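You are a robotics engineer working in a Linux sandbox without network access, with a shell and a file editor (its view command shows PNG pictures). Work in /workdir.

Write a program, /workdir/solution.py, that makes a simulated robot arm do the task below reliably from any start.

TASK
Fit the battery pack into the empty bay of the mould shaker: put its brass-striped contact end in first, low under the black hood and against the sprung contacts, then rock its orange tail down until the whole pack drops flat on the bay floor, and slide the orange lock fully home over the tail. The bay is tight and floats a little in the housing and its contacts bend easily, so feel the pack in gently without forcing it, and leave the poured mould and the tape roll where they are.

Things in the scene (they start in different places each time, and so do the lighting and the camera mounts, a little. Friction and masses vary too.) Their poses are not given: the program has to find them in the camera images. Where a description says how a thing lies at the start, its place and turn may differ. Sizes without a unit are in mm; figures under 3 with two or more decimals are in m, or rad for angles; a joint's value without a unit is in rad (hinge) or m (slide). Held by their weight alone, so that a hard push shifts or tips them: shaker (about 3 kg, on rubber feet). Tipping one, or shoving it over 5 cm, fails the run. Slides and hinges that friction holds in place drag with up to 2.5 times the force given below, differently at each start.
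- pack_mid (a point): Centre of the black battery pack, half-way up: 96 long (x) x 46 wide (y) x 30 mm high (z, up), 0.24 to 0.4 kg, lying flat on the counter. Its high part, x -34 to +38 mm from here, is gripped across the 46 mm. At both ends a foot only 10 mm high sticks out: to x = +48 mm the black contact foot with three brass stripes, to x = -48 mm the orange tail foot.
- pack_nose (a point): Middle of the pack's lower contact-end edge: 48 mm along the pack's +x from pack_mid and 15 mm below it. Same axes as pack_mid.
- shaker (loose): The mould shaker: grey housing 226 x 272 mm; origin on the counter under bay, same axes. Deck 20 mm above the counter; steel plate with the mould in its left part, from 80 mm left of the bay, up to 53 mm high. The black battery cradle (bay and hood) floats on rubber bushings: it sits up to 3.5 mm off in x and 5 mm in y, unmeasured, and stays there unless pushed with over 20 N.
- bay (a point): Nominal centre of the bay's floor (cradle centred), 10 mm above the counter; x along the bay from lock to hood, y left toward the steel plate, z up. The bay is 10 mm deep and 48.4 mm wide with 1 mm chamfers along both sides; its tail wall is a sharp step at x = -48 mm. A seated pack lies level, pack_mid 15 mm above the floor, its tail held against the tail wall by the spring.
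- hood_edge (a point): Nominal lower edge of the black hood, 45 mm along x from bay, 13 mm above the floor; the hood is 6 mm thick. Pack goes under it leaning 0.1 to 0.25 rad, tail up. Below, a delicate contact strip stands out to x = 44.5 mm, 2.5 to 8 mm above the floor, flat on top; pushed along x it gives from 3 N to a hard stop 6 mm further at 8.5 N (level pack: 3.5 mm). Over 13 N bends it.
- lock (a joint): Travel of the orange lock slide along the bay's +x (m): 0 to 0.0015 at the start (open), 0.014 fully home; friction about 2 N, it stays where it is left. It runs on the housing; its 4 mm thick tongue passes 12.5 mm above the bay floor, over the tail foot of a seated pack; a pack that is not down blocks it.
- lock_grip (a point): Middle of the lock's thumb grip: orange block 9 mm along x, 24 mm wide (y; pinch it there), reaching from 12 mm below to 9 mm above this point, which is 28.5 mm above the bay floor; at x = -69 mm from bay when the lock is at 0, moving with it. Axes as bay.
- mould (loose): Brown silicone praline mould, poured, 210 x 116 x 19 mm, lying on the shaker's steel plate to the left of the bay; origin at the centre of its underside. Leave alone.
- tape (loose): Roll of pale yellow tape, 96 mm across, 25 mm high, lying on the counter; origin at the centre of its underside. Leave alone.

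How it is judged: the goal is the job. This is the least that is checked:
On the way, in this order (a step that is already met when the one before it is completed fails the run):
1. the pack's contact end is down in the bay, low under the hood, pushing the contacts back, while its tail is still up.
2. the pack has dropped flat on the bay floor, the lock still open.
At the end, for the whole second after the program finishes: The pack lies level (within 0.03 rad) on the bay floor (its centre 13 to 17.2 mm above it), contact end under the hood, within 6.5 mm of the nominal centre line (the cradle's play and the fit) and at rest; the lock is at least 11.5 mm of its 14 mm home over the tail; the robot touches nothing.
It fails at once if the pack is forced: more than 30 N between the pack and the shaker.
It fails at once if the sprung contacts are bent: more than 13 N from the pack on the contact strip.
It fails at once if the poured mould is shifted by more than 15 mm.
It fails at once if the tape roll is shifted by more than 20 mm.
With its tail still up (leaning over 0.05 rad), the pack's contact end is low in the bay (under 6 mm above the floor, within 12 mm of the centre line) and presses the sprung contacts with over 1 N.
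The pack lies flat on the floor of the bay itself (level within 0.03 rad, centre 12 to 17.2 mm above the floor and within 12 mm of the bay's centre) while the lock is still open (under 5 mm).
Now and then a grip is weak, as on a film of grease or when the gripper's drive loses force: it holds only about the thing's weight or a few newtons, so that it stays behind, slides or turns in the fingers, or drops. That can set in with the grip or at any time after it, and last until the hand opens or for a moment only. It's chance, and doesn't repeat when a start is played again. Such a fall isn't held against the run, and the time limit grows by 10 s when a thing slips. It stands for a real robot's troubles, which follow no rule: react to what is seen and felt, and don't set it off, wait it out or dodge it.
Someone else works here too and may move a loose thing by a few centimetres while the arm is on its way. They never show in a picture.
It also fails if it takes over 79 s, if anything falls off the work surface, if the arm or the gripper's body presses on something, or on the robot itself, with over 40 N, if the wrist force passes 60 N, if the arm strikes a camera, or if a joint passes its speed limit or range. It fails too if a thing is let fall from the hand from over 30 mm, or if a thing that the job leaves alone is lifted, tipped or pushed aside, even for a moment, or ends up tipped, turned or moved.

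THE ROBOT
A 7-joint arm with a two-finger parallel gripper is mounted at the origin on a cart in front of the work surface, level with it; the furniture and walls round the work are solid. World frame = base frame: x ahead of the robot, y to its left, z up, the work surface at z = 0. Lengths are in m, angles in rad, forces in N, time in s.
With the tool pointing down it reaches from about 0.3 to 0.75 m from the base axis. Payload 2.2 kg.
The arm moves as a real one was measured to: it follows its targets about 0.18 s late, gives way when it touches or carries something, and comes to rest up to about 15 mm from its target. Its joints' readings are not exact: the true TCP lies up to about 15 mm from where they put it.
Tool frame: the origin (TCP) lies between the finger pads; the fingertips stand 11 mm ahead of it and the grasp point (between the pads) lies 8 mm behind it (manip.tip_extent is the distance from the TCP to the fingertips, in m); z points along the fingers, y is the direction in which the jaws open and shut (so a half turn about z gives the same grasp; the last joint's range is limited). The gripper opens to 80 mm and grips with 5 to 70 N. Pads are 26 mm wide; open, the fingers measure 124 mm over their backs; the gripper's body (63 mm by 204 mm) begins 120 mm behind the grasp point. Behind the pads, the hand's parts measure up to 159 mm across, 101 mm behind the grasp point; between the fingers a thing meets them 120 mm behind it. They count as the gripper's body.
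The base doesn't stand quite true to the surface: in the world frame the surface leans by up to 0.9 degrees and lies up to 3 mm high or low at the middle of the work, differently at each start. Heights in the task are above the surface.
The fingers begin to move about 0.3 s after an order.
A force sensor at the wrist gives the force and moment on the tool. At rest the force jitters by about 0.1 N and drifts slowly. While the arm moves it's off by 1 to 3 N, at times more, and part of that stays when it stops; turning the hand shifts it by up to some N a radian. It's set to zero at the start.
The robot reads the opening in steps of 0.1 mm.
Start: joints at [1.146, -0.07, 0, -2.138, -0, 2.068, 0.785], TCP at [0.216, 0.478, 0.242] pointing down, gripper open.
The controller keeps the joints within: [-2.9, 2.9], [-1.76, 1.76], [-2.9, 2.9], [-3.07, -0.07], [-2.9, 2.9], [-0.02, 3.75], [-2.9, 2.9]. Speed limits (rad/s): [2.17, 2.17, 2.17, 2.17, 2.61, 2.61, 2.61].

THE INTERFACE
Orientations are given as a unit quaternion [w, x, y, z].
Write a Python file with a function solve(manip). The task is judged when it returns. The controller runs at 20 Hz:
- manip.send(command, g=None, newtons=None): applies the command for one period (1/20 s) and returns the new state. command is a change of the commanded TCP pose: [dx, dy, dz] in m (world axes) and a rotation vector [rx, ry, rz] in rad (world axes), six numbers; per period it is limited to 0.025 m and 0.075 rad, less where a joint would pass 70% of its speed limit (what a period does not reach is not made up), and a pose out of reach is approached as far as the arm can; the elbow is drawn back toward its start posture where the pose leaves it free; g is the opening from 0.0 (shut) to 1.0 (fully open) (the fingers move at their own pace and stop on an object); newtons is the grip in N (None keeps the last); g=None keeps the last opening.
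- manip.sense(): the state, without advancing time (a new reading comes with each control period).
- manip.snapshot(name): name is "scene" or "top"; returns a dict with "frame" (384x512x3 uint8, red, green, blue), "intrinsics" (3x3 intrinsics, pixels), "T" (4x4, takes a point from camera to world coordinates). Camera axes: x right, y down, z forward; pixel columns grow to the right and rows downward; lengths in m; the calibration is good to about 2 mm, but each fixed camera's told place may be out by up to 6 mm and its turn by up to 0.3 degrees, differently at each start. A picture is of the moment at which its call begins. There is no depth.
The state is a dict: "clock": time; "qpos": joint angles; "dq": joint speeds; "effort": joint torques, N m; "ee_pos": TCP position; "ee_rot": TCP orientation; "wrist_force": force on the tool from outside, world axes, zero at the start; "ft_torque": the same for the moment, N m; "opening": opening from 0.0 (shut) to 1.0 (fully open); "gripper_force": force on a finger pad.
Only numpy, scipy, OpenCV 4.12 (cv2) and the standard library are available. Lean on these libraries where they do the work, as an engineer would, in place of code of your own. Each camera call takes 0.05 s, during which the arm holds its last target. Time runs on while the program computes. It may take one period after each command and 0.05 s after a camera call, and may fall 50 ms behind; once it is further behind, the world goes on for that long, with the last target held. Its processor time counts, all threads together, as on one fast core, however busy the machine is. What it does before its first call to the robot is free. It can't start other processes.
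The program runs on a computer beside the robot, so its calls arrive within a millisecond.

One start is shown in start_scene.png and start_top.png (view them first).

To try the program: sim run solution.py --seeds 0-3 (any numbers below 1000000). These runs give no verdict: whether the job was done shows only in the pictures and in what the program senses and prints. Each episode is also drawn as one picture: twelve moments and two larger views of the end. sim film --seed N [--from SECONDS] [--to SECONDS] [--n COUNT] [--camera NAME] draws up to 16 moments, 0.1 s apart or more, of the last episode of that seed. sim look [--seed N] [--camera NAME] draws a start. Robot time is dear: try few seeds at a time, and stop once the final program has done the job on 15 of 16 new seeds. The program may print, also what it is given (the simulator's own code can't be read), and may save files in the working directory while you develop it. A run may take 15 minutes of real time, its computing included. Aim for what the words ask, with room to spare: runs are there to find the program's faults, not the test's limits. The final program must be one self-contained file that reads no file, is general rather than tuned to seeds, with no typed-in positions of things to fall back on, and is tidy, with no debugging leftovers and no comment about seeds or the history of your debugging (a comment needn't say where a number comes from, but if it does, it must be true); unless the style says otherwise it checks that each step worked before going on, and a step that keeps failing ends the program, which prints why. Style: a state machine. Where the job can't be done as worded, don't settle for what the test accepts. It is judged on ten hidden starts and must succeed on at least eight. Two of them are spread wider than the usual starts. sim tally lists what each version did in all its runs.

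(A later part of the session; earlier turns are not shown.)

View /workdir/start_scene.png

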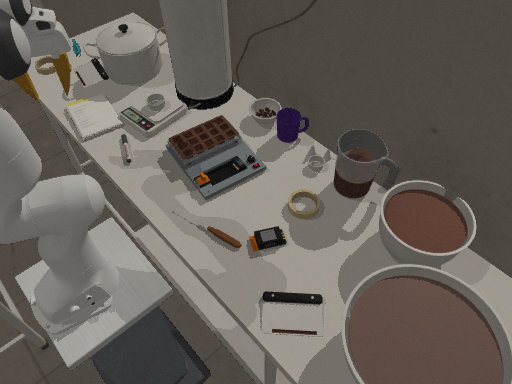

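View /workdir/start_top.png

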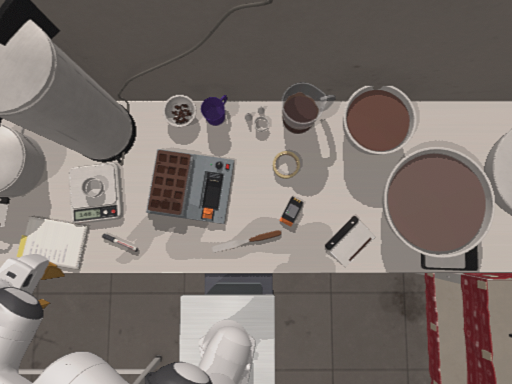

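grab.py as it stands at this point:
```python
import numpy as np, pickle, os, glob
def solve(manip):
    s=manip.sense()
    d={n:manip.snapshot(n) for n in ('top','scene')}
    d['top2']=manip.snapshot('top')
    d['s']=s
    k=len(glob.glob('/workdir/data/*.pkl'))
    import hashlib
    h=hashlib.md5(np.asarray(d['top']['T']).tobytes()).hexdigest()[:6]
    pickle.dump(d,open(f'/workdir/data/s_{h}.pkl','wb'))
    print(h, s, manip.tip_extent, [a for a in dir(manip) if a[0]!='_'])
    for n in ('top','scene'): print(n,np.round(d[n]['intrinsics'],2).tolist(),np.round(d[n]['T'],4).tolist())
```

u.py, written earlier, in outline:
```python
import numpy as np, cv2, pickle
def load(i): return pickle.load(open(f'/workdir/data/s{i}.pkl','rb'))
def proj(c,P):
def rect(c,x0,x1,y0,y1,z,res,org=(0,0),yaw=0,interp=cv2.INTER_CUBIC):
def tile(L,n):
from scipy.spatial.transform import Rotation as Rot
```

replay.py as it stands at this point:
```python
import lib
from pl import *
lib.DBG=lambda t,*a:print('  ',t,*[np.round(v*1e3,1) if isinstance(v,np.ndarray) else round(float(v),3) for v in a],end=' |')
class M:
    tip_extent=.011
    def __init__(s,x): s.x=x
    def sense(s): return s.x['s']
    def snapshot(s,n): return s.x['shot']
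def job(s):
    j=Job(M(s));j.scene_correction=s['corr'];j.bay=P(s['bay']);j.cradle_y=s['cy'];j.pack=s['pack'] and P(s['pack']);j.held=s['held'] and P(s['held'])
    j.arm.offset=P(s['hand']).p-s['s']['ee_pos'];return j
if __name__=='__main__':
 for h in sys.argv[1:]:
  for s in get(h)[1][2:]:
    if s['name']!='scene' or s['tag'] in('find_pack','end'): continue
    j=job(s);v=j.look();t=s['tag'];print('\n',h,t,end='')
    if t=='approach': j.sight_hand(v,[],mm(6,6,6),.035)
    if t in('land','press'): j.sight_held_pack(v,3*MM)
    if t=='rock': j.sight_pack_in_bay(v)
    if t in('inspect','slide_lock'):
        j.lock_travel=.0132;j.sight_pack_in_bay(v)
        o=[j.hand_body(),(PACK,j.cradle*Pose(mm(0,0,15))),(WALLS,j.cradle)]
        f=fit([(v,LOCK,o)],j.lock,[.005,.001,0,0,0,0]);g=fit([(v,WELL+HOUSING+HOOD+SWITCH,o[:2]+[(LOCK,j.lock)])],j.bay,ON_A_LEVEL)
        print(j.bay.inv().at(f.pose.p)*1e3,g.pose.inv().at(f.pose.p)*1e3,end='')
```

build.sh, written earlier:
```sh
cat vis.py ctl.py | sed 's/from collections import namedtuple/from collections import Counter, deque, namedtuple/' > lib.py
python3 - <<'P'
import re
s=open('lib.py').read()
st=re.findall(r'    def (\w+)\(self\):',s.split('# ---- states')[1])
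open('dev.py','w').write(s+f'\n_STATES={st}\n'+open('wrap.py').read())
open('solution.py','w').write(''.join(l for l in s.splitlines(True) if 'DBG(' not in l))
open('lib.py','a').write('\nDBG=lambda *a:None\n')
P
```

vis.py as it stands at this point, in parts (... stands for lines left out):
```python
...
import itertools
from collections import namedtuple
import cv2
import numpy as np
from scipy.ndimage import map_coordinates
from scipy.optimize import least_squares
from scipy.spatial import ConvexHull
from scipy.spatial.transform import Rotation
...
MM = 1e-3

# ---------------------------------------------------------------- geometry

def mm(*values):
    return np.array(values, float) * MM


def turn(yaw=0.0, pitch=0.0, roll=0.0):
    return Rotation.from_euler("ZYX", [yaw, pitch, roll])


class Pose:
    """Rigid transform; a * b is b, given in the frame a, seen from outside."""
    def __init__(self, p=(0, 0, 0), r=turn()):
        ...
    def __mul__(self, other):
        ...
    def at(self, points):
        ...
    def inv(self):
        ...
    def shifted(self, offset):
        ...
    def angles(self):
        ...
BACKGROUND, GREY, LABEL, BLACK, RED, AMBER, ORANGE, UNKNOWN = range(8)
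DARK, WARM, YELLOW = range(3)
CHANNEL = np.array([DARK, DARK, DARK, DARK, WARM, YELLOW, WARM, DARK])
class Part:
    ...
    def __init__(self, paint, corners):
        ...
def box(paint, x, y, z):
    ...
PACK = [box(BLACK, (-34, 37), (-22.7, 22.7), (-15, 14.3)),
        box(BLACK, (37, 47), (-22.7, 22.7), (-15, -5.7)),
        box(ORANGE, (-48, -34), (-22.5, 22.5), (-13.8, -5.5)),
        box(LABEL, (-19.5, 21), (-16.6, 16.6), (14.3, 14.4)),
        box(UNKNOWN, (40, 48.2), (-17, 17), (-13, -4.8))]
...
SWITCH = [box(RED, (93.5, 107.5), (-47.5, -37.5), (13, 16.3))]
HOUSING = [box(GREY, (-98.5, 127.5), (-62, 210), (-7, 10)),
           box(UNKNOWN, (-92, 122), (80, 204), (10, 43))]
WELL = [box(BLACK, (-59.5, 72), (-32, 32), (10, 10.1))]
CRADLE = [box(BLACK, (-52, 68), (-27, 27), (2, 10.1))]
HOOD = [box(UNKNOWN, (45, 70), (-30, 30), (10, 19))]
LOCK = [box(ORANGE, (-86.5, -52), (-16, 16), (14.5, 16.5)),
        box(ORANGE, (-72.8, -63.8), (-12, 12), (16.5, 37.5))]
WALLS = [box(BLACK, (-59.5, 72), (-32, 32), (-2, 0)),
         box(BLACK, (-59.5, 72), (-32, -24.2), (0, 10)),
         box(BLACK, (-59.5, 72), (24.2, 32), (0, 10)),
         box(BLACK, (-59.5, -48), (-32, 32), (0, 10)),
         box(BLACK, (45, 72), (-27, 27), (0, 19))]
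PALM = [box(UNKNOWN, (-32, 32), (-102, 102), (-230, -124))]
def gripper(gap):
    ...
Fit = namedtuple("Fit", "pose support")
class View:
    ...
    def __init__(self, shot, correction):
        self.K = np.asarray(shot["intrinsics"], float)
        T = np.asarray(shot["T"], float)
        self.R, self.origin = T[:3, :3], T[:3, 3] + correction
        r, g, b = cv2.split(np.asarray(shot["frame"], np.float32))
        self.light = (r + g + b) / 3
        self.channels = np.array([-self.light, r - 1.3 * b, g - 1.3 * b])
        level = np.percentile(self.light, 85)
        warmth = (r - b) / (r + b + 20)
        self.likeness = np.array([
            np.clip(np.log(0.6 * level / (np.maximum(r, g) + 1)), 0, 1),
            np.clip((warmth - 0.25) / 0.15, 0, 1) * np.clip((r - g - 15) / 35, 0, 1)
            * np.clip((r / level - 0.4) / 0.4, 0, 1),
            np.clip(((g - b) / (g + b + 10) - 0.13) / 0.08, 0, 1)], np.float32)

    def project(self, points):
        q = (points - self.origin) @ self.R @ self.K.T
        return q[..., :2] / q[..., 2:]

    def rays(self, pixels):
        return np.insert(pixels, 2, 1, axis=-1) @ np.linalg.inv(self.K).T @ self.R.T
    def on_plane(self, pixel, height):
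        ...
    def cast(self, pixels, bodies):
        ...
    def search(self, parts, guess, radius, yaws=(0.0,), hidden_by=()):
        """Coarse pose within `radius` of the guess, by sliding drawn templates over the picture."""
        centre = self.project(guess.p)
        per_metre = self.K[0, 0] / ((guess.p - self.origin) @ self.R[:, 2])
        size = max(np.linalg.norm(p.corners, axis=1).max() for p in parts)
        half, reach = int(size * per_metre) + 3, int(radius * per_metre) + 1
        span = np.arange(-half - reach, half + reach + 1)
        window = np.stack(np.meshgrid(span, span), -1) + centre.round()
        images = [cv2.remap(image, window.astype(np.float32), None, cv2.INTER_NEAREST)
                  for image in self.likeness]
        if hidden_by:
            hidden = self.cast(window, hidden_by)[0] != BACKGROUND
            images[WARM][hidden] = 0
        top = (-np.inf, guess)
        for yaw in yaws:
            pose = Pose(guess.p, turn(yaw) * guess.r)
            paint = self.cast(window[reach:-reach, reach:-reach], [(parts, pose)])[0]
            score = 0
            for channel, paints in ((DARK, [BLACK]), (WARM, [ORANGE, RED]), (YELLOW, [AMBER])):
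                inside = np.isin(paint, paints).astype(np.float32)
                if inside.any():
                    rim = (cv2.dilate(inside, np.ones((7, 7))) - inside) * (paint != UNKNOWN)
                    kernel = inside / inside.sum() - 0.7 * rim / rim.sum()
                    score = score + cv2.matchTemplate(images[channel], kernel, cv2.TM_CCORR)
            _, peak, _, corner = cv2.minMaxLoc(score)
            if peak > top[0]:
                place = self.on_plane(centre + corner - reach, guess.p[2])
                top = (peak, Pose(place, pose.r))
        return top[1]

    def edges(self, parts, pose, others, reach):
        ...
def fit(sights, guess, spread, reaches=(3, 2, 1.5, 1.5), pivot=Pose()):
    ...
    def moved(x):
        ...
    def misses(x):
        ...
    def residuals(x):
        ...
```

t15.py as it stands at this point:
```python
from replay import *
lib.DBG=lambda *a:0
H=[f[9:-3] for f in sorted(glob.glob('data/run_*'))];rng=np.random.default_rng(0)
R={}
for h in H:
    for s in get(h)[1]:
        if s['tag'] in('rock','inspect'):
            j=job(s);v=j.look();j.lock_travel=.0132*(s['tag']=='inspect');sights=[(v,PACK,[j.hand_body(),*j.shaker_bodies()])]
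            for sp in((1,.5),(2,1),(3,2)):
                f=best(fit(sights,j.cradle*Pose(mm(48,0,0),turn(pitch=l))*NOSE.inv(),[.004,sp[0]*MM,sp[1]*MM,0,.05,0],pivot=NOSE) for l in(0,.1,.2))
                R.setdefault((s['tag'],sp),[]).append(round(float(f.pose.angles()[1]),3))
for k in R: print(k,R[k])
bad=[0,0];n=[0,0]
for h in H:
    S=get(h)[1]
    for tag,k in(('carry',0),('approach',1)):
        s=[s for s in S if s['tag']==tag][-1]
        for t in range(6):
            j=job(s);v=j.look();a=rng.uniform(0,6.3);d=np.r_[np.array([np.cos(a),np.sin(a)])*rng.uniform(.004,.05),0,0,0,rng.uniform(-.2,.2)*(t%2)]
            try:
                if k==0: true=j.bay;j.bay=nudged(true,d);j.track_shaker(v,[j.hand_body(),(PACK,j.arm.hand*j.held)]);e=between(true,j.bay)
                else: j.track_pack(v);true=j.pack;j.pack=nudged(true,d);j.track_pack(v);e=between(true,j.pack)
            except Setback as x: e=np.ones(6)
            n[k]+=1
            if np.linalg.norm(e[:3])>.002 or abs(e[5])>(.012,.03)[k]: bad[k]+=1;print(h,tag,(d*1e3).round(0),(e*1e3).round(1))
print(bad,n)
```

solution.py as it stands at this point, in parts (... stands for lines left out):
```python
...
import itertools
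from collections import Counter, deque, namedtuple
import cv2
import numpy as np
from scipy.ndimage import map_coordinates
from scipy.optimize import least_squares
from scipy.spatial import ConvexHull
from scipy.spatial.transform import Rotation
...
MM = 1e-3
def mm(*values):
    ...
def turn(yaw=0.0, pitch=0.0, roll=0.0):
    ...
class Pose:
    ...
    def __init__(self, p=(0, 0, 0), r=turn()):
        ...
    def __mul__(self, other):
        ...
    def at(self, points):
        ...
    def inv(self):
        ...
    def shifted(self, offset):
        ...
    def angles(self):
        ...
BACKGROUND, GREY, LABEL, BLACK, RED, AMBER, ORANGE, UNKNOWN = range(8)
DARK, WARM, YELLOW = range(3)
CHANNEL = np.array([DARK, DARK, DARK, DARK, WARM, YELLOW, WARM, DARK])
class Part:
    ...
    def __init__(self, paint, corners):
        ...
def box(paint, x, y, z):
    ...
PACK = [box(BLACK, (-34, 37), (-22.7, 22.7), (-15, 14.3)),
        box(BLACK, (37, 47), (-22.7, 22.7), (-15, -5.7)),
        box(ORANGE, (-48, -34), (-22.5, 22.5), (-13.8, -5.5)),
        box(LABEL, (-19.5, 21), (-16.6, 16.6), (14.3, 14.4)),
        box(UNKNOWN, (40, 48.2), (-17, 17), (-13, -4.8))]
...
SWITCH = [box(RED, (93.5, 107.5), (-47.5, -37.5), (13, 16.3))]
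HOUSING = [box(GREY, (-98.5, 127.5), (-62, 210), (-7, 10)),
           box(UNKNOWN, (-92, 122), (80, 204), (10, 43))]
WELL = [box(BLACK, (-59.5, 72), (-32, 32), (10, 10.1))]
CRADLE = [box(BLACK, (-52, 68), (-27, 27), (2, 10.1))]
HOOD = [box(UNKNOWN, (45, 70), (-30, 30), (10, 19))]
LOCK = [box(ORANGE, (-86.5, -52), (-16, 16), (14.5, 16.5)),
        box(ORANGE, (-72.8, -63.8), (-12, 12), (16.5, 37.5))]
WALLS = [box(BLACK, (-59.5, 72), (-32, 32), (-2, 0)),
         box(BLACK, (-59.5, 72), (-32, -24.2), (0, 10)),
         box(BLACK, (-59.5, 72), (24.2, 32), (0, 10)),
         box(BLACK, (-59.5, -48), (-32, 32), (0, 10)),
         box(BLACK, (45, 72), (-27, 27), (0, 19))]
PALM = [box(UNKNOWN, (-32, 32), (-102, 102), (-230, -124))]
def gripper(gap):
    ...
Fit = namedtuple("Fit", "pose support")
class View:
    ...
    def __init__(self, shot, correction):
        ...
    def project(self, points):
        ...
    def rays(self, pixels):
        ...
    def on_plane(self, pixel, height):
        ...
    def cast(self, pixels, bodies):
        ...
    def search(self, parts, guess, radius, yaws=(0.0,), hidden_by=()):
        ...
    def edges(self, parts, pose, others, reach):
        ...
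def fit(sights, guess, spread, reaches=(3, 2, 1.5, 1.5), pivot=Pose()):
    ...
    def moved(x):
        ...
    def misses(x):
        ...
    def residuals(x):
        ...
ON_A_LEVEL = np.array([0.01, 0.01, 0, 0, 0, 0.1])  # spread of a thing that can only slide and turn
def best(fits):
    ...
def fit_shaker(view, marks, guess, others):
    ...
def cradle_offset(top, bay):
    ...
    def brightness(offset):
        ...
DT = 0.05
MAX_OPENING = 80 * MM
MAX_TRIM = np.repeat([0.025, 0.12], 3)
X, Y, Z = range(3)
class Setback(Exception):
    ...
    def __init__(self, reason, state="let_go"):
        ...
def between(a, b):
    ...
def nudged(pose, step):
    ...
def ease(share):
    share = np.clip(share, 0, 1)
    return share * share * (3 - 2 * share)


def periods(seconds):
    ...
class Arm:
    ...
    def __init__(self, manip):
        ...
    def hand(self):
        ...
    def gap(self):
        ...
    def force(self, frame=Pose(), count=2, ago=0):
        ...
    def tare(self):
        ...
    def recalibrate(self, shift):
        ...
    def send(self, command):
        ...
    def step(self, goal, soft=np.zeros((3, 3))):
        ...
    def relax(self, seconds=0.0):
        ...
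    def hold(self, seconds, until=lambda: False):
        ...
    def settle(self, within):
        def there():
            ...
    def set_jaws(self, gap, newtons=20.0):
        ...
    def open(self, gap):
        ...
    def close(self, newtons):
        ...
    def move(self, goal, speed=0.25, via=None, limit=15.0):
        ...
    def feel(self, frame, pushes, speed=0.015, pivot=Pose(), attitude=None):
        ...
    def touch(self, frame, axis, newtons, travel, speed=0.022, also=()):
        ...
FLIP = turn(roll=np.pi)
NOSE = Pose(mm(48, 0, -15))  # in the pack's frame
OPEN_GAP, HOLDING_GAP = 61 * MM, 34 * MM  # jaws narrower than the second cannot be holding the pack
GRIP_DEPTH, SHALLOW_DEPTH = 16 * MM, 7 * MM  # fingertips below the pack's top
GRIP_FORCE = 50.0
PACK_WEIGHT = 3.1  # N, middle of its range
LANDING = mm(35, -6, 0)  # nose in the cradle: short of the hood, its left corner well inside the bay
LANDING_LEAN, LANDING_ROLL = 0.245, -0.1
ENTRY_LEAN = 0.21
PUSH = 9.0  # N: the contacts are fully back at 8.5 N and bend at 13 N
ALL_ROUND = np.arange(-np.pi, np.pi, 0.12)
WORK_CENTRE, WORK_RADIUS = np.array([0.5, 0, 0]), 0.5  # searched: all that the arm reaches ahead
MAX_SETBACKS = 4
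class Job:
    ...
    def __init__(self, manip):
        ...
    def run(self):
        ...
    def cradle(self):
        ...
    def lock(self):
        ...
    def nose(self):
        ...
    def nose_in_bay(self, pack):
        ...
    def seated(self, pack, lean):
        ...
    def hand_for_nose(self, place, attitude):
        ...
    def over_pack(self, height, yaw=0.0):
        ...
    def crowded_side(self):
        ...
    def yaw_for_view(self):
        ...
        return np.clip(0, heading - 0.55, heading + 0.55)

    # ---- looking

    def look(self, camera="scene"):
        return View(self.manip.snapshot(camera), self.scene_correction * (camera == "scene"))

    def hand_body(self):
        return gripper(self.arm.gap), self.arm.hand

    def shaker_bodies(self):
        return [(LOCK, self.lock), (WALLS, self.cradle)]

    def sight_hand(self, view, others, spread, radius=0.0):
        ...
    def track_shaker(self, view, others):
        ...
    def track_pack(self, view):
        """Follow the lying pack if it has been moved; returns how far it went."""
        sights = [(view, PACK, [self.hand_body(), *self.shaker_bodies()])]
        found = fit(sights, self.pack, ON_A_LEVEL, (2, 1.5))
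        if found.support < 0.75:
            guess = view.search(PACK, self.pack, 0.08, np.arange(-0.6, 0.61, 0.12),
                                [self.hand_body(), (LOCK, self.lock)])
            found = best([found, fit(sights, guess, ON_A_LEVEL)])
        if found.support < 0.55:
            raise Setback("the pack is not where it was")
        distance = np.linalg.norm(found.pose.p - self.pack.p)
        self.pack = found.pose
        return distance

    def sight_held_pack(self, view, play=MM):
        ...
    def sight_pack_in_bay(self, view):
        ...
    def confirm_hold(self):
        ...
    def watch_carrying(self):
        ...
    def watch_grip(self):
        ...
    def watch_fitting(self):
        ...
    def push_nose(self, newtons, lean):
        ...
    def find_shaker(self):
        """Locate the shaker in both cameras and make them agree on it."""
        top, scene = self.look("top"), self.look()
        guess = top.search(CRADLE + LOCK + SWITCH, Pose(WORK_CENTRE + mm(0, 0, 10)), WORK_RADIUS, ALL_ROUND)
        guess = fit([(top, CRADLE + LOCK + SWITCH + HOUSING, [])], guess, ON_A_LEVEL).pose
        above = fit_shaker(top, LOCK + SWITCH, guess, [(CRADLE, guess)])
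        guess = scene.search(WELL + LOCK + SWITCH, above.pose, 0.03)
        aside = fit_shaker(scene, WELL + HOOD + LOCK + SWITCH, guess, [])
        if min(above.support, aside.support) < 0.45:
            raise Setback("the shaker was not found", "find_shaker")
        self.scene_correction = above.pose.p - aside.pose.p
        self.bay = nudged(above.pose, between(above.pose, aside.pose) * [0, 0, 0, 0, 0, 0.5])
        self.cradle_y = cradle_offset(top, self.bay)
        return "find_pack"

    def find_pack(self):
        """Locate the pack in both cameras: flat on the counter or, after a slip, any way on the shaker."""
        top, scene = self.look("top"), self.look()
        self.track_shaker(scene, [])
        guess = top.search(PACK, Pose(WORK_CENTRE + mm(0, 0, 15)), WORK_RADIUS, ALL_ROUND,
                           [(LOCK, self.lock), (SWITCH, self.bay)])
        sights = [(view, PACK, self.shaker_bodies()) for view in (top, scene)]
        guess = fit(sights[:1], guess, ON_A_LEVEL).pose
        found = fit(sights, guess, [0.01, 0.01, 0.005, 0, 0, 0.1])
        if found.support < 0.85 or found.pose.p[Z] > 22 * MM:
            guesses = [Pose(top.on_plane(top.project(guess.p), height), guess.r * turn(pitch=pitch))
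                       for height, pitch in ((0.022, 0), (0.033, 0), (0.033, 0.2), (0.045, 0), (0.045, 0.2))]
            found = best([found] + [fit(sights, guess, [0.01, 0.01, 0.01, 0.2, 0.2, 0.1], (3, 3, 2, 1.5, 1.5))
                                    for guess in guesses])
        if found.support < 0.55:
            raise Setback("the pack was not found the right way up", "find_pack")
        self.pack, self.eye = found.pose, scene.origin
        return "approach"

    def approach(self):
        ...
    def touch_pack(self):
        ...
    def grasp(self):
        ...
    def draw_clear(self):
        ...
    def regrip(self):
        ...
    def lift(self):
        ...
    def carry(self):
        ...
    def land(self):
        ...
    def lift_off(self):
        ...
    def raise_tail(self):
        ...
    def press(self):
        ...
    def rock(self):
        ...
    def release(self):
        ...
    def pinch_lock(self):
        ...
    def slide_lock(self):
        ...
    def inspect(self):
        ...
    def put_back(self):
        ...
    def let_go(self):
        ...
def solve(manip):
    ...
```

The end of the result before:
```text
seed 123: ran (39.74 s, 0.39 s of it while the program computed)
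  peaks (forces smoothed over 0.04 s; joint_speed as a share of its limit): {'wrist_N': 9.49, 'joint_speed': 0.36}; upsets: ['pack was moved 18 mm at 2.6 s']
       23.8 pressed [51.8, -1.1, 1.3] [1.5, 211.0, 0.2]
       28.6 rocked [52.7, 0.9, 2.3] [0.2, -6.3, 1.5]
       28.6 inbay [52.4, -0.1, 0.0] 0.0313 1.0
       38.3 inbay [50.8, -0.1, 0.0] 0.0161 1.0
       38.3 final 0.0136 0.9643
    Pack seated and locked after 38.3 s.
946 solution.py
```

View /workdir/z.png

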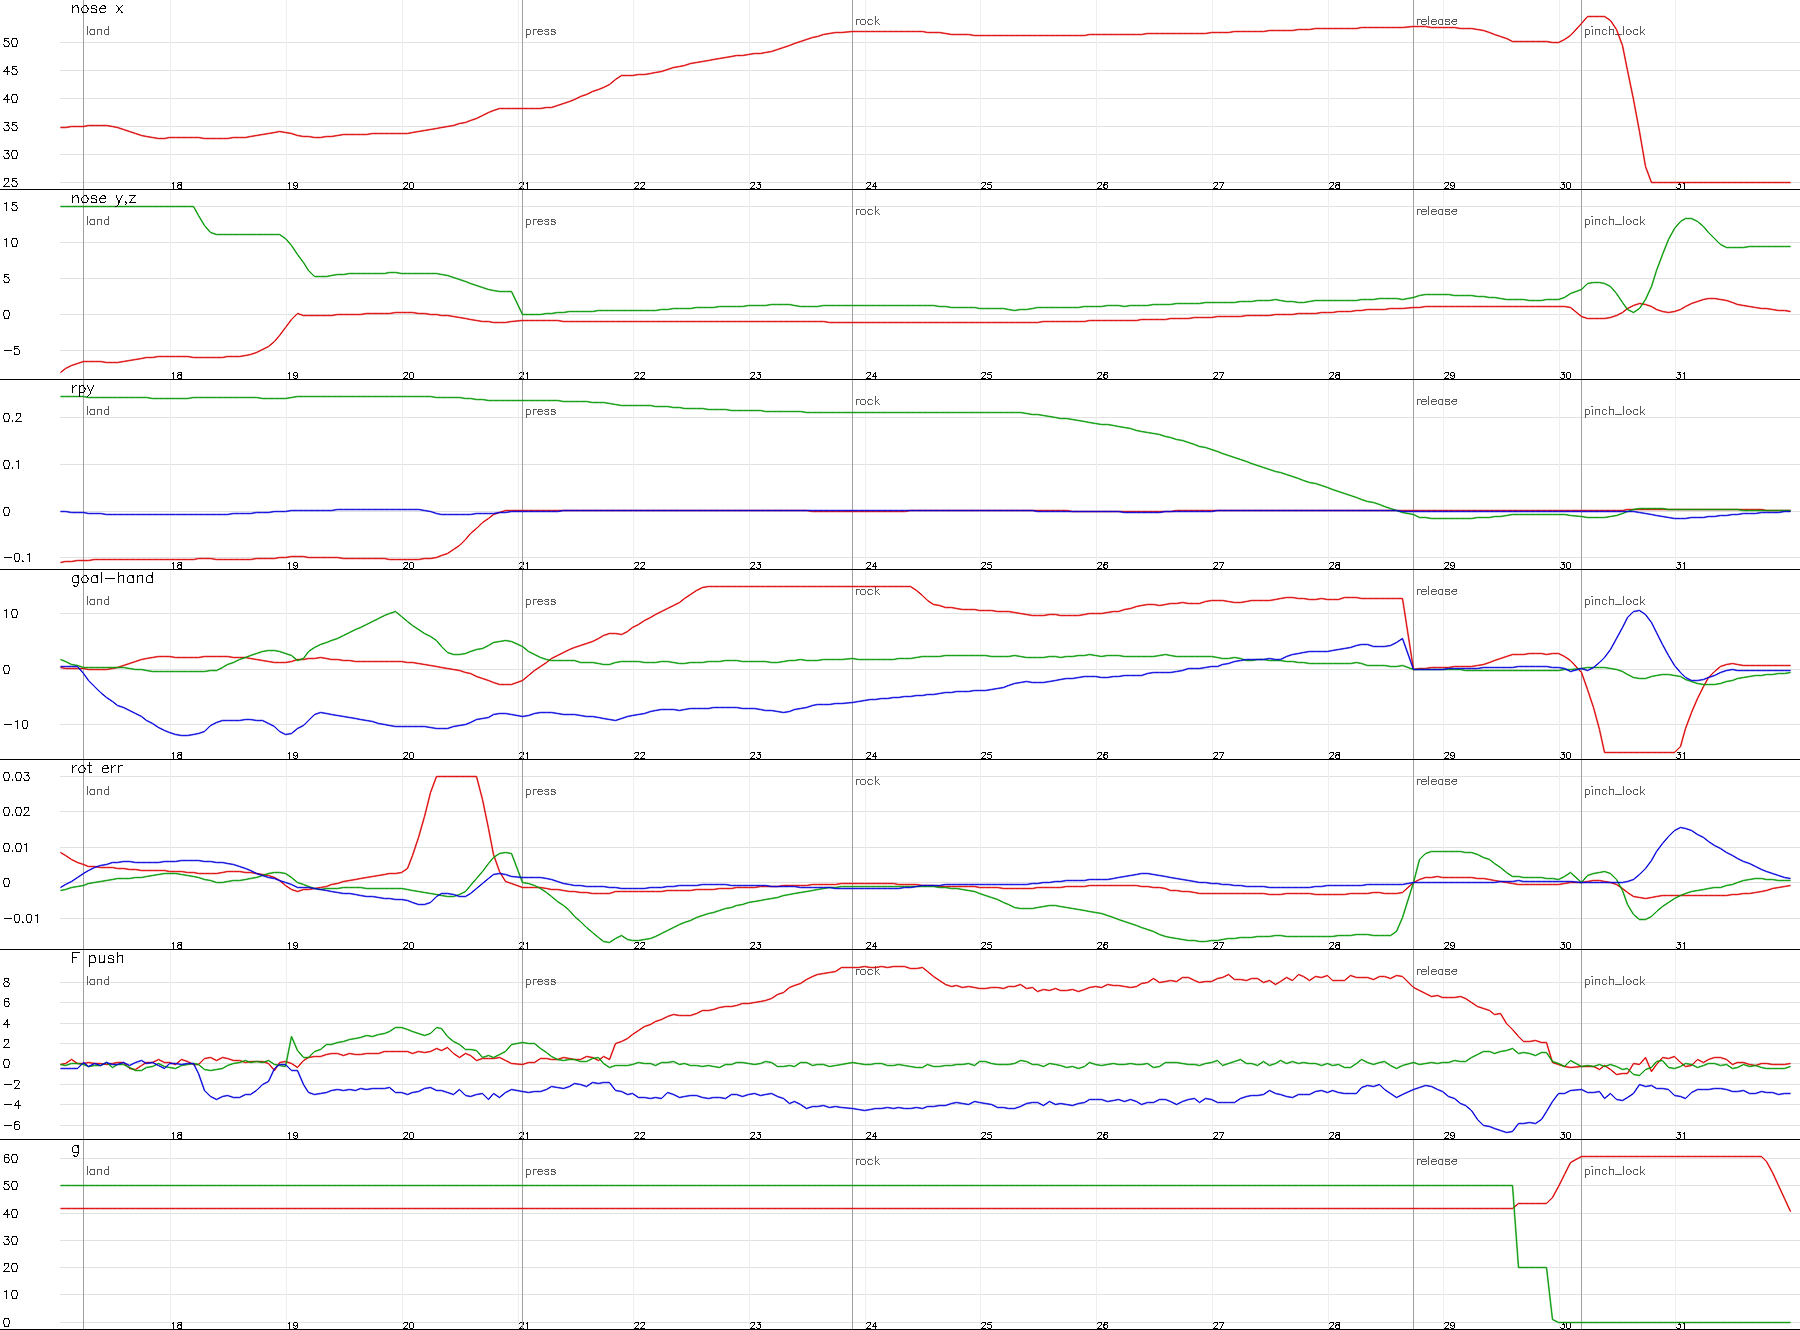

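```bash
cd /workdir; md5sum solution.py; sim run solution.py --seeds 2000-2007
```

```text
b604526dbfc44fae9e9827a0e939e410  solution.py
seed 2000: ran (39.89 s, 0.44 s of it while the program computed)
  peaks (forces smoothed over 0.04 s; joint_speed as a share of its limit): {'wrist_N': 10.0, 'joint_speed': 0.35}; upsets: ['pack was moved 18 mm at 2.9 s']
  printed:
    Pack seated and locked after 38.5 s.
seed 2001: ran (38.94 s, 0.44 s of it while the program computed)
  peaks (forces smoothed over 0.04 s; joint_speed as a share of its limit): {'wrist_N': 9.22, 'joint_speed': 0.35}
  printed:
    Pack seated and locked after 37.6 s.
seed 2002: ran (38.66 s, 0.41 s of it while the program computed)
  peaks (forces smoothed over 0.04 s; joint_speed as a share of its limit): {'wrist_N': 9.11, 'joint_speed': 0.36}
  printed:
    Pack seated and locked after 37.3 s.
seed 2003: ran (38.67 s, 0.42 s of it while the program computed)
  peaks (forces smoothed over 0.04 s; joint_speed as a share of its limit): {'wrist_N': 9.32, 'joint_speed': 0.35}
  printed:
    Pack seated and locked after 37.3 s.
seed 2004: ran (40.0 s, 0.4 s of it while the program computed)
  peaks (forces smoothed over 0.04 s; joint_speed as a share of its limit): {'wrist_N': 9.32, 'joint_speed': 0.28}; upsets: ['pack was moved 35 mm at 2.8 s']
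  printed:
    Pack seated and locked after 38.6 s.
seed 2005: ran (41.06 s, 0.41 s of it while the program computed)
  peaks (forces smoothed over 0.04 s; joint_speed as a share of its limit): {'wrist_N': 9.44, 'joint_speed': 0.36}; upsets: ['pack was moved 27 mm at 3.4 s']
  printed:
    Pack seated and locked after 39.7 s.
seed 2006: ran (2.98 s, 0.88 s of it while the program computed)
  peaks (forces smoothed over 0.04 s; joint_speed as a share of its limit): {'wrist_N': 0.05, 'joint_speed': 0.0}
  printed:
    0.0 s, find_shaker: the shaker was not found
    0.0 s, find_shaker: the shaker was not found
    0.0 s, find_shaker: the shaker was not found
    0.0 s, find_shaker: the shaker was not found
    Giving up: step 'find_shaker' keeps failing.
seed 2007: ran (41.03 s, 0.48 s of it while the program computed)
  peaks (forces smoothed over 0.04 s; joint_speed as a share of its limit): {'wrist_N': 9.03, 'joint_speed': 0.35}; upsets: ['pack was moved 34 mm at 3.0 s']
  printed:
    Pack seated and locked after 39.6 s.
seed 2000 drawn, picture: /workdir/pics/film_68_2000.png
seed 2001 drawn, picture: /workdir/pics/film_68_2001.png
seed 2002 drawn, picture: /workdir/pics/film_68_2002.png
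seed 2003 drawn, picture: /workdir/pics/film_68_2003.png
seed 2004 drawn, picture: /workdir/pics/film_68_2004.png
seed 2005 drawn, picture: /workdir/pics/film_68_2005.png
seed 2006 drawn, picture: /workdir/pics/film_68_2006.png
seed 2007 drawn, picture: /workdir/pics/film_68_2007.png
8 run
```

```bash
cd /workdir; h=$(sim run grab.py --seeds 2006 | grep -oE "^    [0-9a-f]{6} " | tr -d ' '); cp data/s_$h.pkl data/s2006.pkl; cat > t17.py <<'E'
from lib import *
from u import load
d=load(2006);top=View(d['top'],0);scene=View(d['scene'],0)
g=top.search(CRADLE+LOCK+SWITCH,Pose(WORK_CENTRE+mm(0,0,10)),.5,ALL_ROUND);print(g.p,g.angles())
g=fit([(top,CRADLE+LOCK+SWITCH+HOUSING,[])],g,ON_A_LEVEL).pose
a=fit_shaker(top,LOCK+SWITCH,g,[(CRADLE,g)]);print(a.pose.p,a.pose.angles(),a.support)
s=fit_shaker(scene,WELL+HOOD+LOCK+SWITCH,scene.search(WELL+LOCK+SWITCH,a.pose,.03),[]);print(s.pose.p,s.support)
G=lambda a:np.dstack([a*255]*3).astype(np.uint8)
cv2.imwrite('z.png',cv2.resize(np.vstack([np.hstack([d[n]['frame'][...,::-1],G(v.likeness[0]),G(v.likeness[1])]) for n,v in(('top',top),('scene',scene))]),None,fx=1.25,fy=1.25))
u,v=top.project(a.pose.at(mm(-70,0,16))).astype(int);print(d['top']['frame'][v,u-3:u+3],np.percentile(top.light,85))
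E
python3 t17.py
```

View /workdir/z.png

```text
[ 0.18542769 -0.06406075  0.01      ] [1.53840735 0.         0.        ]
[ 0.17709469 -0.04949286  0.01      ] [1.60243901 0.         0.        ] 0.2532467532467532
[ 0.18819347 -0.00287985  0.01      ] 0.13043478260869565
[[50 49 52]
 [48 48 49]
 [52 53 54]
 [59 61 61]
 [61 64 65]
 [61 63 64]] 181.66667
```

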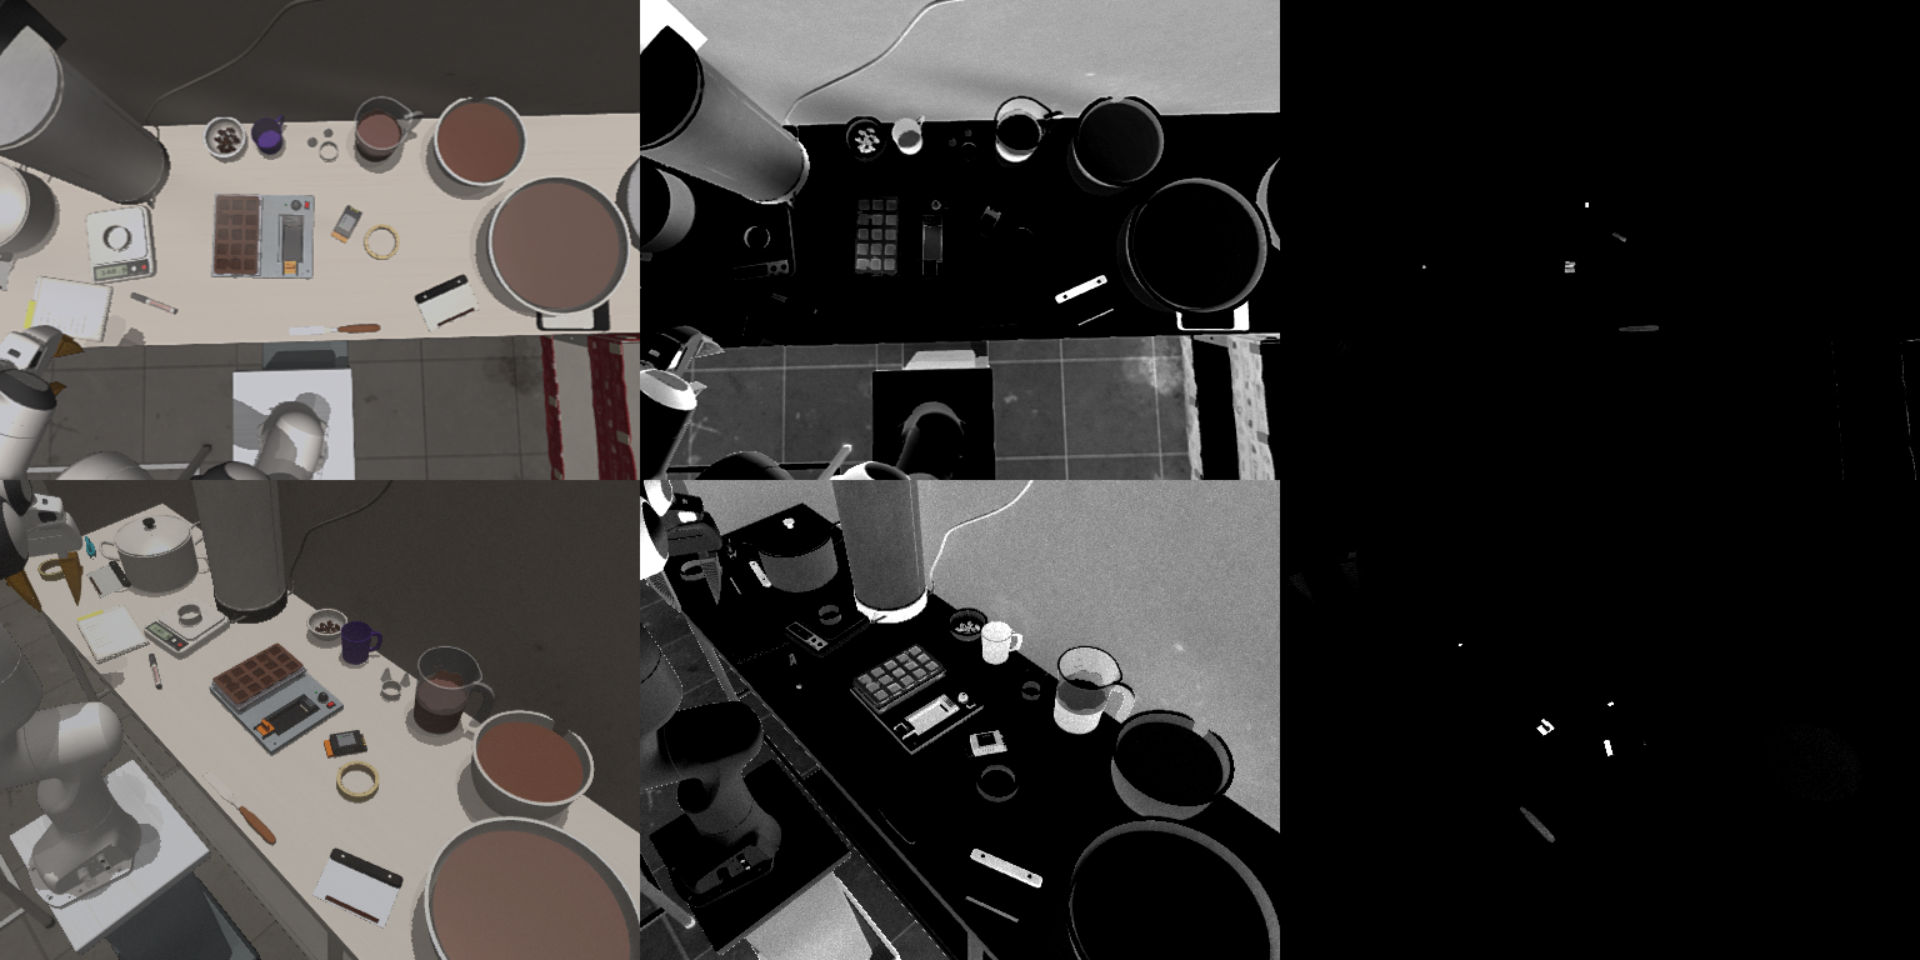

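```bash
cd /workdir; python3 - <<'E'
s=open('vis.py').read()
a=s.index("        warmth = (r - b)");b=s.index("    def project(")
s=s[:a]+'''        # Saturation holds up in shadow, the plain colour difference under glare.
        warmth = np.maximum(ramp((r - b) / (r + b + 20), 0.25, 0.4) * ramp(r / level, 0.4, 0.8),
                            ramp((r - b) / level, 0.3, 0.6))
        self.likeness = np.array([ramp(np.log(level / (np.maximum(r, g) + 1)), 0.15, 1.4),
                                  warmth * ramp((r - g) / level, 0.08, 0.25),
                                  ramp((g - b) / (g + b + 10), 0.13, 0.21)], np.float32)

'''+s[b:]
s=s.replace('''def turn(yaw''','''def ramp(value, low, high):
    return np.clip((value - low) / (high - low), 0, 1)


def turn(yaw''')
s=s.replace("            score = 0\n","            score = 1\n").replace("score = score + cv2.matchTemplate(images[channel], kernel, cv2.TM_CCORR)","score = score * np.maximum(cv2.matchTemplate(images[channel], kernel, cv2.TM_CCORR), 0)")
open('vis.py','w').write(s)
s=open('ctl.py').read()
s=s.replace('''    def hand_body(self):''','''    def search_counter(self, state, top, scene, parts, height, hidden_by=()):
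        """Coarse pose of a thing in the top picture; the cameras take turns to lead if `state` fails."""
        lead = (top, scene)[self.setbacks[state] % 2]
        guess = lead.search(parts, Pose(WORK_CENTRE + [0, 0, height]), WORK_RADIUS, ALL_ROUND, hidden_by)
        return top.search(parts, guess, 0.03, np.arange(-0.3, 0.31, 0.06), hidden_by)

    def hand_body(self):''')
s=s.replace("top.search(CRADLE + LOCK + SWITCH, Pose(WORK_CENTRE + mm(0, 0, 10)), WORK_RADIUS, ALL_ROUND)",'self.search_counter("find_shaker", top, scene, CRADLE + LOCK + SWITCH, 10 * MM)')
s=s.replace('''top.search(PACK, Pose(WORK_CENTRE + mm(0, 0, 15)), WORK_RADIUS, ALL_ROUND,
                           [(LOCK, self.lock), (SWITCH, self.bay)])''','''self.search_counter("find_pack", top, scene, PACK, 15 * MM, [(LOCK, self.lock), (SWITCH, self.bay)])''')
s=s.replace("    share = np.clip(share, 0, 1)\n","    share = ramp(share, 0, 1)\n")
open('ctl.py','w').write(s)
E
sh build.sh; cat > t18.py <<'E'
from lib import *
import glob,pickle,sys,copy
from multiprocessing import Pool
class M:
    tip_extent=.011
    def __init__(s,d): s.d=d
    def sense(s): return s.d['s']
    def snapshot(s,n): return s.d[n]
def run(d,lead):
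    j=Job(M(d));j.setbacks.update(find_shaker=lead,find_pack=lead)
    try: j.find_shaker()
    except Setback: return 'noshaker'
    try: j.find_pack()
    except Setback: return 'nopack'
    return np.r_[j.bay.p[:2]*1e3,j.bay.angles()[0]*200,j.cradle_y*1e3,j.pack.p*1e3,j.pack.angles()[0]*100]
def one(f):
    d=pickle.load(open(f,'rb'));ref=run(d,0);out=[]
    if isinstance(ref,str): return [(f,ref)]
    for name,cam,fn,lead in(('lead',None,0,1),('glareT','top',lambda a:a*.8+45,0),('glareS','scene',lambda a:a*.8+45,0),('dim','top',lambda a:a*.5,0)):
        e=copy.deepcopy(d)
        if cam: e[cam]['frame']=np.clip(fn(e[cam]['frame'].astype(float)),0,255).astype(np.uint8)
        r=run(e,lead)
        if isinstance(r,str) and not lead: out.append((f,name,'first',r));r=run(e,1)
        if isinstance(r,str) or abs(r-ref).max()>2.5: out.append((f,name,r if isinstance(r,str) else (r-ref).round(1)))
    if '2006' in f: out.append(ref.round(1))
    return out
with Pool(4) as p:
    F=sorted(glob.glob('data/s*.pkl'));print(len(F))
    for o in p.map(one,F):
        for x in o: print(x)
E
OMP_NUM_THREADS=1 python3 t18.py
```

```text
38
('data/s1.pkl', 'lead', 'nopack')
('data/s10.pkl', 'lead', 'nopack')
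('data/s11.pkl', 'lead', 'nopack')
[ 502.6   -4.1   -7.7   -4.8  548.  -157.5   16.7  -54. ]
('data/s4.pkl', 'lead', 'nopack')
('data/s6.pkl', 'lead', 'nopack')
('data/s_0baf24.pkl', 'lead', array([   0. ,    0. ,   -0. ,    0. ,    1. ,    0.6,    0.5, -313.7]))
('data/s_3c0e83.pkl', 'lead', 'nopack')
('data/s_440e24.pkl', 'lead', array([  -0. ,    0. ,    0. ,    0. ,    0.4,    0.4,    0.6, -314.1]))
('data/s_45c156.pkl', 'lead', 'nopack')
('data/s_920d74.pkl', 'lead', 'nopack')
('data/s_a329f2.pkl', 'lead', 'nopack')
('data/s_b4dd0c.pkl', 'lead', 'nopack')
('data/s_f1723d.pkl', 'lead', 'nopack')
('data/s_f6fd1f.pkl', 'lead', 'nopack')
('data/s_f7be92.pkl', 'lead', 'nopack')
```

```bash
cd /workdir; python3 - <<'E'
s=open('ctl.py').read()
s=s.replace("return top.search(parts, guess, 0.03, np.arange(-0.3, 0.31, 0.06), hidden_by)","return guess if lead is top else top.search(parts, guess, 0.1, ALL_ROUND, hidden_by)")
s=s.replace('''        if found.support < 0.55:
            raise Setback("the pack was not found''','''        if found.support < 0.65:
            raise Setback("the pack was not found''')
open('ctl.py','w').write(s)
E
sh build.sh; OMP_NUM_THREADS=1 python3 t18.py; OMP_NUM_THREADS=1 python3 t15.py | tail -n +7 | awk '{print $1,$2}' | uniq -c; cat > t19.py <<'E'
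from replay import *
lib.DBG=lambda t,*a:print(t,np.round(a[0]*1e3,1),np.round(a[1],2),round(a[2],2)) if t=='found' else (sup.append(a[1]) if t=='hand' else 0)
sup=[]
for f in sorted(glob.glob('data/run_*')):
    S=pickle.load(open(f,'rb'))[1]
    for k,s in enumerate(S):
        if s['tag']=='find_pack' and s['name']=='top' and s['s']['clock']>5:
            j=job(s);j.manip.snapshot=lambda n:(s if n=='top' else S[k+1])['shot'];j.find_pack()
        if s['tag']=='approach':
            j=job(s);j.arm.offset=j.arm.offset+np.random.uniform(-.012,.012,3);j.sight_hand(j.look(),[],mm(6,6,6),.035)
print(np.sort(sup).round(2))
E
python3 t19.py
```

```text
38
('data/s1.pkl', 'lead', 'nopack')
('data/s10.pkl', 'lead', 'nopack')
('data/s11.pkl', 'lead', 'nopack')
[ 502.6   -4.1   -7.7   -4.8  548.  -157.5   16.7  -54. ]
('data/s4.pkl', 'lead', 'nopack')
('data/s6.pkl', 'lead', 'nopack')
('data/s_3c0e83.pkl', 'lead', 'nopack')
('data/s_920d74.pkl', 'lead', 'nopack')
('data/s_a329f2.pkl', 'lead', 'nopack')
('data/s_f1723d.pkl', 'lead', 'nopack')
      6 9ca460 carry
      6 a16c17 carry
      6 aded68 carry
      1 [18, 0]
found [541.1  -6.7  16. ] [0.11 0.   0.  ] 0.95
found [510.3  15.8  34.2] [-0.12  0.18  0.03] 1.0
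found [527.8  -3.3  22.5] [-0.17  0.    0.  ] 0.98
found [532.7 -36.8  35.3] [-0.04  0.   -0.02] 1.0
[0.81 0.87 0.88 0.88 0.89 0.9  0.91 0.92 0.92 0.92 0.92 0.92 0.93 0.94
 0.94 0.94 0.94 0.94 0.94 0.96 0.96 0.96 0.96 0.98 0.98 0.98 0.98 1.  ]
```

```bash
cd /workdir; cat > t20.py <<'E'
exec(open('t18.py').read().split('def run')[0])
for n in 's1 s10 s11 s4 s6 s_3c0e83'.split():
    j=Job(M(pickle.load(open(f'data/{n}.pkl','rb'))));j.find_shaker();j.find_pack()
    g=j.look().search(PACK,Pose(WORK_CENTRE+[0,0,.015]),.5,ALL_ROUND,[(LOCK,j.lock),(SWITCH,j.bay)]);print(n,g.p.round(3),j.pack.p.round(3),j.bay.inv().at(g.p).round(3))
E
python3 t20.py
```

```text
s1 [0.781 0.079 0.015] [ 0.454 -0.354  0.014] [0.282 0.072 0.005]
s10 [0.768 0.38  0.015] [ 0.399 -0.288  0.01 ] [0.207 0.398 0.005]
s11 [0.779 0.066 0.015] [ 0.481 -0.326  0.018] [0.263 0.199 0.005]
s4 [0.779 0.076 0.015] [ 0.457 -0.267  0.017] [0.245 0.177 0.005]
s6 [0.689 0.395 0.015] [ 0.609 -0.272  0.013] [0.175 0.467 0.005]
s_3c0e83 [0.691 0.401 0.015] [ 0.563 -0.339  0.015] [0.178 0.487 0.005]
```

```bash
cd /workdir; cat > t21.py <<'E'
exec(open('t18.py').read().split('def run')[0])
import lib
pk=[];mm0=cv2.minMaxLoc
def spy(s): r=mm0(s);pk.append(r[1]);return r
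lib.cv2.minMaxLoc=spy
def one(f):
    j=Job(M(pickle.load(open(f,'rb'))));j.find_shaker();j.find_pack();top=j.look('top');o=[]
    for parts,h,hid,me in((CRADLE+LOCK+SWITCH,.01,[],[([box(UNKNOWN,(-100,130),(-62,60),(0,20))],j.bay)]),(PACK,.015,[(LOCK,j.lock),(SWITCH,j.bay)],[([box(UNKNOWN,(-60,60),(-35,35),(-15,15))],j.pack)])):
        for ex in([],me):
            pk.clear();top.search(parts,Pose(WORK_CENTRE+[0,0,h]),.5,ALL_ROUND,hid+ex);o.append(max(pk))
    return o
with Pool(4) as p: R=np.array(p.map(one,sorted(glob.glob('data/s*.pkl'))))
print(np.sort(R[:,0]/R[:,1]).round(1),np.sort(R[:,2]/R[:,3]).round(1),R.min(0),R.max(0),sep='\n')
E
OMP_NUM_THREADS=1 python3 t21.py
```

```text
[3.5 3.6 3.8 4.1 4.3 4.4 4.5 4.5 4.5 4.6 4.6 4.6 4.6 4.7 4.7 4.8 4.8 4.9
 5.  5.  5.1 5.2 5.2 5.2 5.2 5.3 5.3 5.3 5.4 5.4 5.6 6.2 6.2 6.3 6.4 6.8
 7.5 7.5]
[ 5.8  5.8  5.9  5.9  6.2  7.5  7.5  7.7  9.2  9.3  9.5  9.9 10.4 10.5
 10.7 10.9 11.  11.2 11.4 11.9 12.  12.3 12.4 12.5 12.7 12.7 12.7 13.1
 13.2 13.7 14.  14.  14.3 14.4 16.3 17.9 17.9 35.2]
[0.169502   0.02273004 0.13541909 0.01648404]
[0.66652137 0.12926804 0.68581212 0.08164734]
```

```bash
cd /workdir; python3 - <<'E'
s=open('ctl.py').read()
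a=s.index("    def search_counter");b=s.index("    def hand_body")
s=s[:a]+s[b:]
s=s.replace('self.search_counter("find_shaker", top, scene, CRADLE + LOCK + SWITCH, 10 * MM)',"top.search(CRADLE + LOCK + SWITCH, Pose(WORK_CENTRE + mm(0, 0, 10)), WORK_RADIUS, ALL_ROUND)")
s=s.replace('''self.search_counter("find_pack", top, scene, PACK, 15 * MM, [(LOCK, self.lock), (SWITCH, self.bay)])''','''top.search(PACK, Pose(WORK_CENTRE + mm(0, 0, 15)), WORK_RADIUS, ALL_ROUND,
                           [(LOCK, self.lock), (SWITCH, self.bay)])''')
open('ctl.py','w').write(s)
E
sh build.sh; md5sum solution.py; sim run solution.py --seeds 2006 | grep -v drawn; sim run solution.py --seeds 3000-3007
```

```text
42ce1c3a80df367077bbf2b5151df2bb  solution.py
seed 2006: ran (39.79 s, 0.44 s of it while the program computed)
  peaks (forces smoothed over 0.04 s; joint_speed as a share of its limit): {'wrist_N': 9.4, 'joint_speed': 0.35}; upsets: ['pack was moved 24 mm at 2.8 s']
  printed:
    Pack seated and locked after 38.4 s.
1 run
seed 3000: ran (40.47 s, 0.47 s of it while the program computed)
  peaks (forces smoothed over 0.04 s; joint_speed as a share of its limit): {'wrist_N': 9.1, 'joint_speed': 0.29}; upsets: ['pack was moved 17 mm at 2.9 s']
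  printed:
    Pack seated and locked after 39.1 s.
seed 3001: ran (40.31 s, 0.46 s of it while the program computed)
  peaks (forces smoothed over 0.04 s; joint_speed as a share of its limit): {'wrist_N': 9.67, 'joint_speed': 0.35}
  printed:
    Pack seated and locked after 39.0 s.
seed 3002: ran (58.74 s, 0.84 s of it while the program computed)
  peaks (forces smoothed over 0.04 s; joint_speed as a share of its limit): {'wrist_N': 10.61, 'joint_speed': 0.34}
  printed:
    10.8 s, grasp: the grip is weak
    21.8 s, land: the pack has shifted in the fingers
    Pack seated and locked after 57.4 s.
seed 3003: ran (39.3 s, 0.45 s of it while the program computed)
  peaks (forces smoothed over 0.04 s; joint_speed as a share of its limit): {'wrist_N': 9.81, 'joint_speed': 0.33}
  printed:
    Pack seated and locked after 38.0 s.
seed 3004: ran (38.55 s, 0.45 s of it while the program computed)
  peaks (forces smoothed over 0.04 s; joint_speed as a share of its limit): {'wrist_N': 9.8, 'joint_speed': 0.35}
  printed:
    Pack seated and locked after 37.2 s.
seed 3005: stopped at 79.00 s: out of time (79.0 s, 1.48 s of it while the program computed)
  peaks (forces smoothed over 0.04 s; joint_speed as a share of its limit): {'wrist_N': 41.69, 'joint_speed': 0.3}; upsets: ['pack was moved 35 mm at 3.2 s']
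  printed:
    7.6 s, touch_pack: the hand ran into something
    18.4 s, touch_pack: the hand ran into something
    33.3 s, grasp: the hand ran into something
    34.0 s, let_go: the hand ran into something
    48.6 s, grasp: the hand ran into something
    49.4 s, let_go: the hand ran into something
    63.8 s, grasp: the hand ran into something
    64.6 s, let_go: the hand ran into something
    79.0 s, grasp: the hand ran into something
    Giving up: step 'grasp' keeps failing.
seed 3006: ran (39.78 s, 0.48 s of it while the program computed)
  peaks (forces smoothed over 0.04 s; joint_speed as a share of its limit): {'wrist_N': 9.2, 'joint_speed': 0.3}; upsets: ['pack was moved 27 mm at 3.1 s']
  printed:
    Pack seated and locked after 38.4 s.
seed 3007: ran (41.4 s, 0.5 s of it while the program computed)
  peaks (forces smoothed over 0.04 s; joint_speed as a share of its limit): {'wrist_N': 9.23, 'joint_speed': 0.35}; upsets: ['pack was moved 22 mm at 3.4 s']
  printed:
    Pack seated and locked after 40.0 s.
seed 3000 drawn, picture: /workdir/pics/film_78_3000.png
seed 3001 drawn, picture: /workdir/pics/film_78_3001.png
seed 3002 drawn, picture: /workdir/pics/film_78_3002.png
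seed 3003 drawn, picture: /workdir/pics/film_78_3003.png
seed 3004 drawn, picture: /workdir/pics/film_78_3004.png
seed 3005 drawn, picture: /workdir/pics/film_78_3005.png
seed 3006 drawn, picture: /workdir/pics/film_78_3006.png
seed 3007 drawn, picture: /workdir/pics/film_78_3007.png
8 run
```

View /workdir/pics/film_78_3005.png

```bash
cd /workdir; sim film --seed 3005 --from 6 --to 8 --n 4 --camera scene; sim film --seed 3002 --from 17 --to 22 --n 6
```

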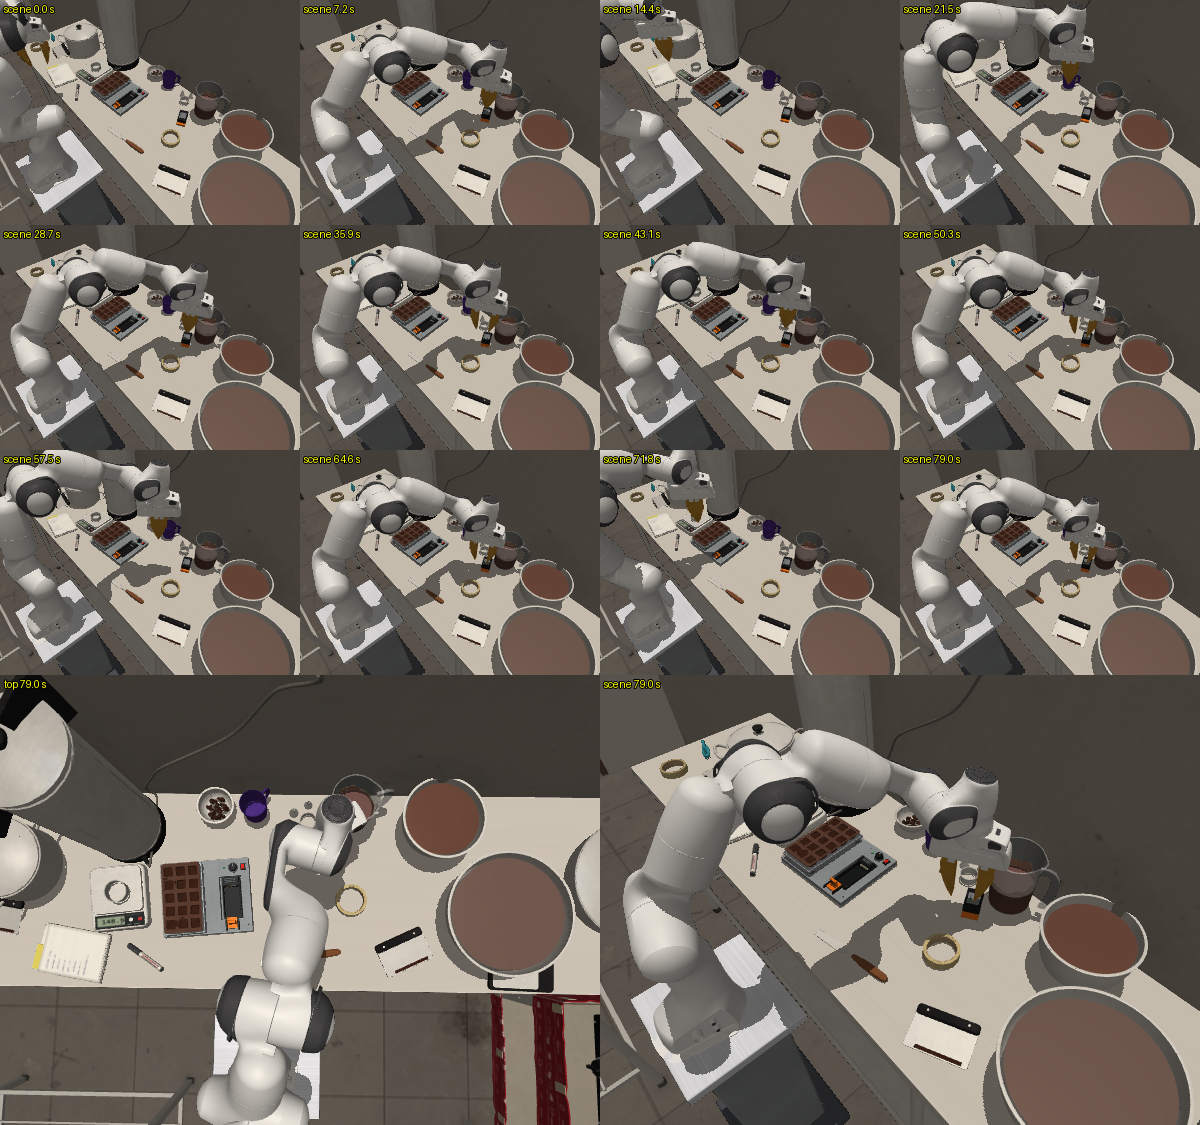

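```text
picture: /workdir/pics/part_0_3005.png
picture: /workdir/pics/part_1_3002.png
```

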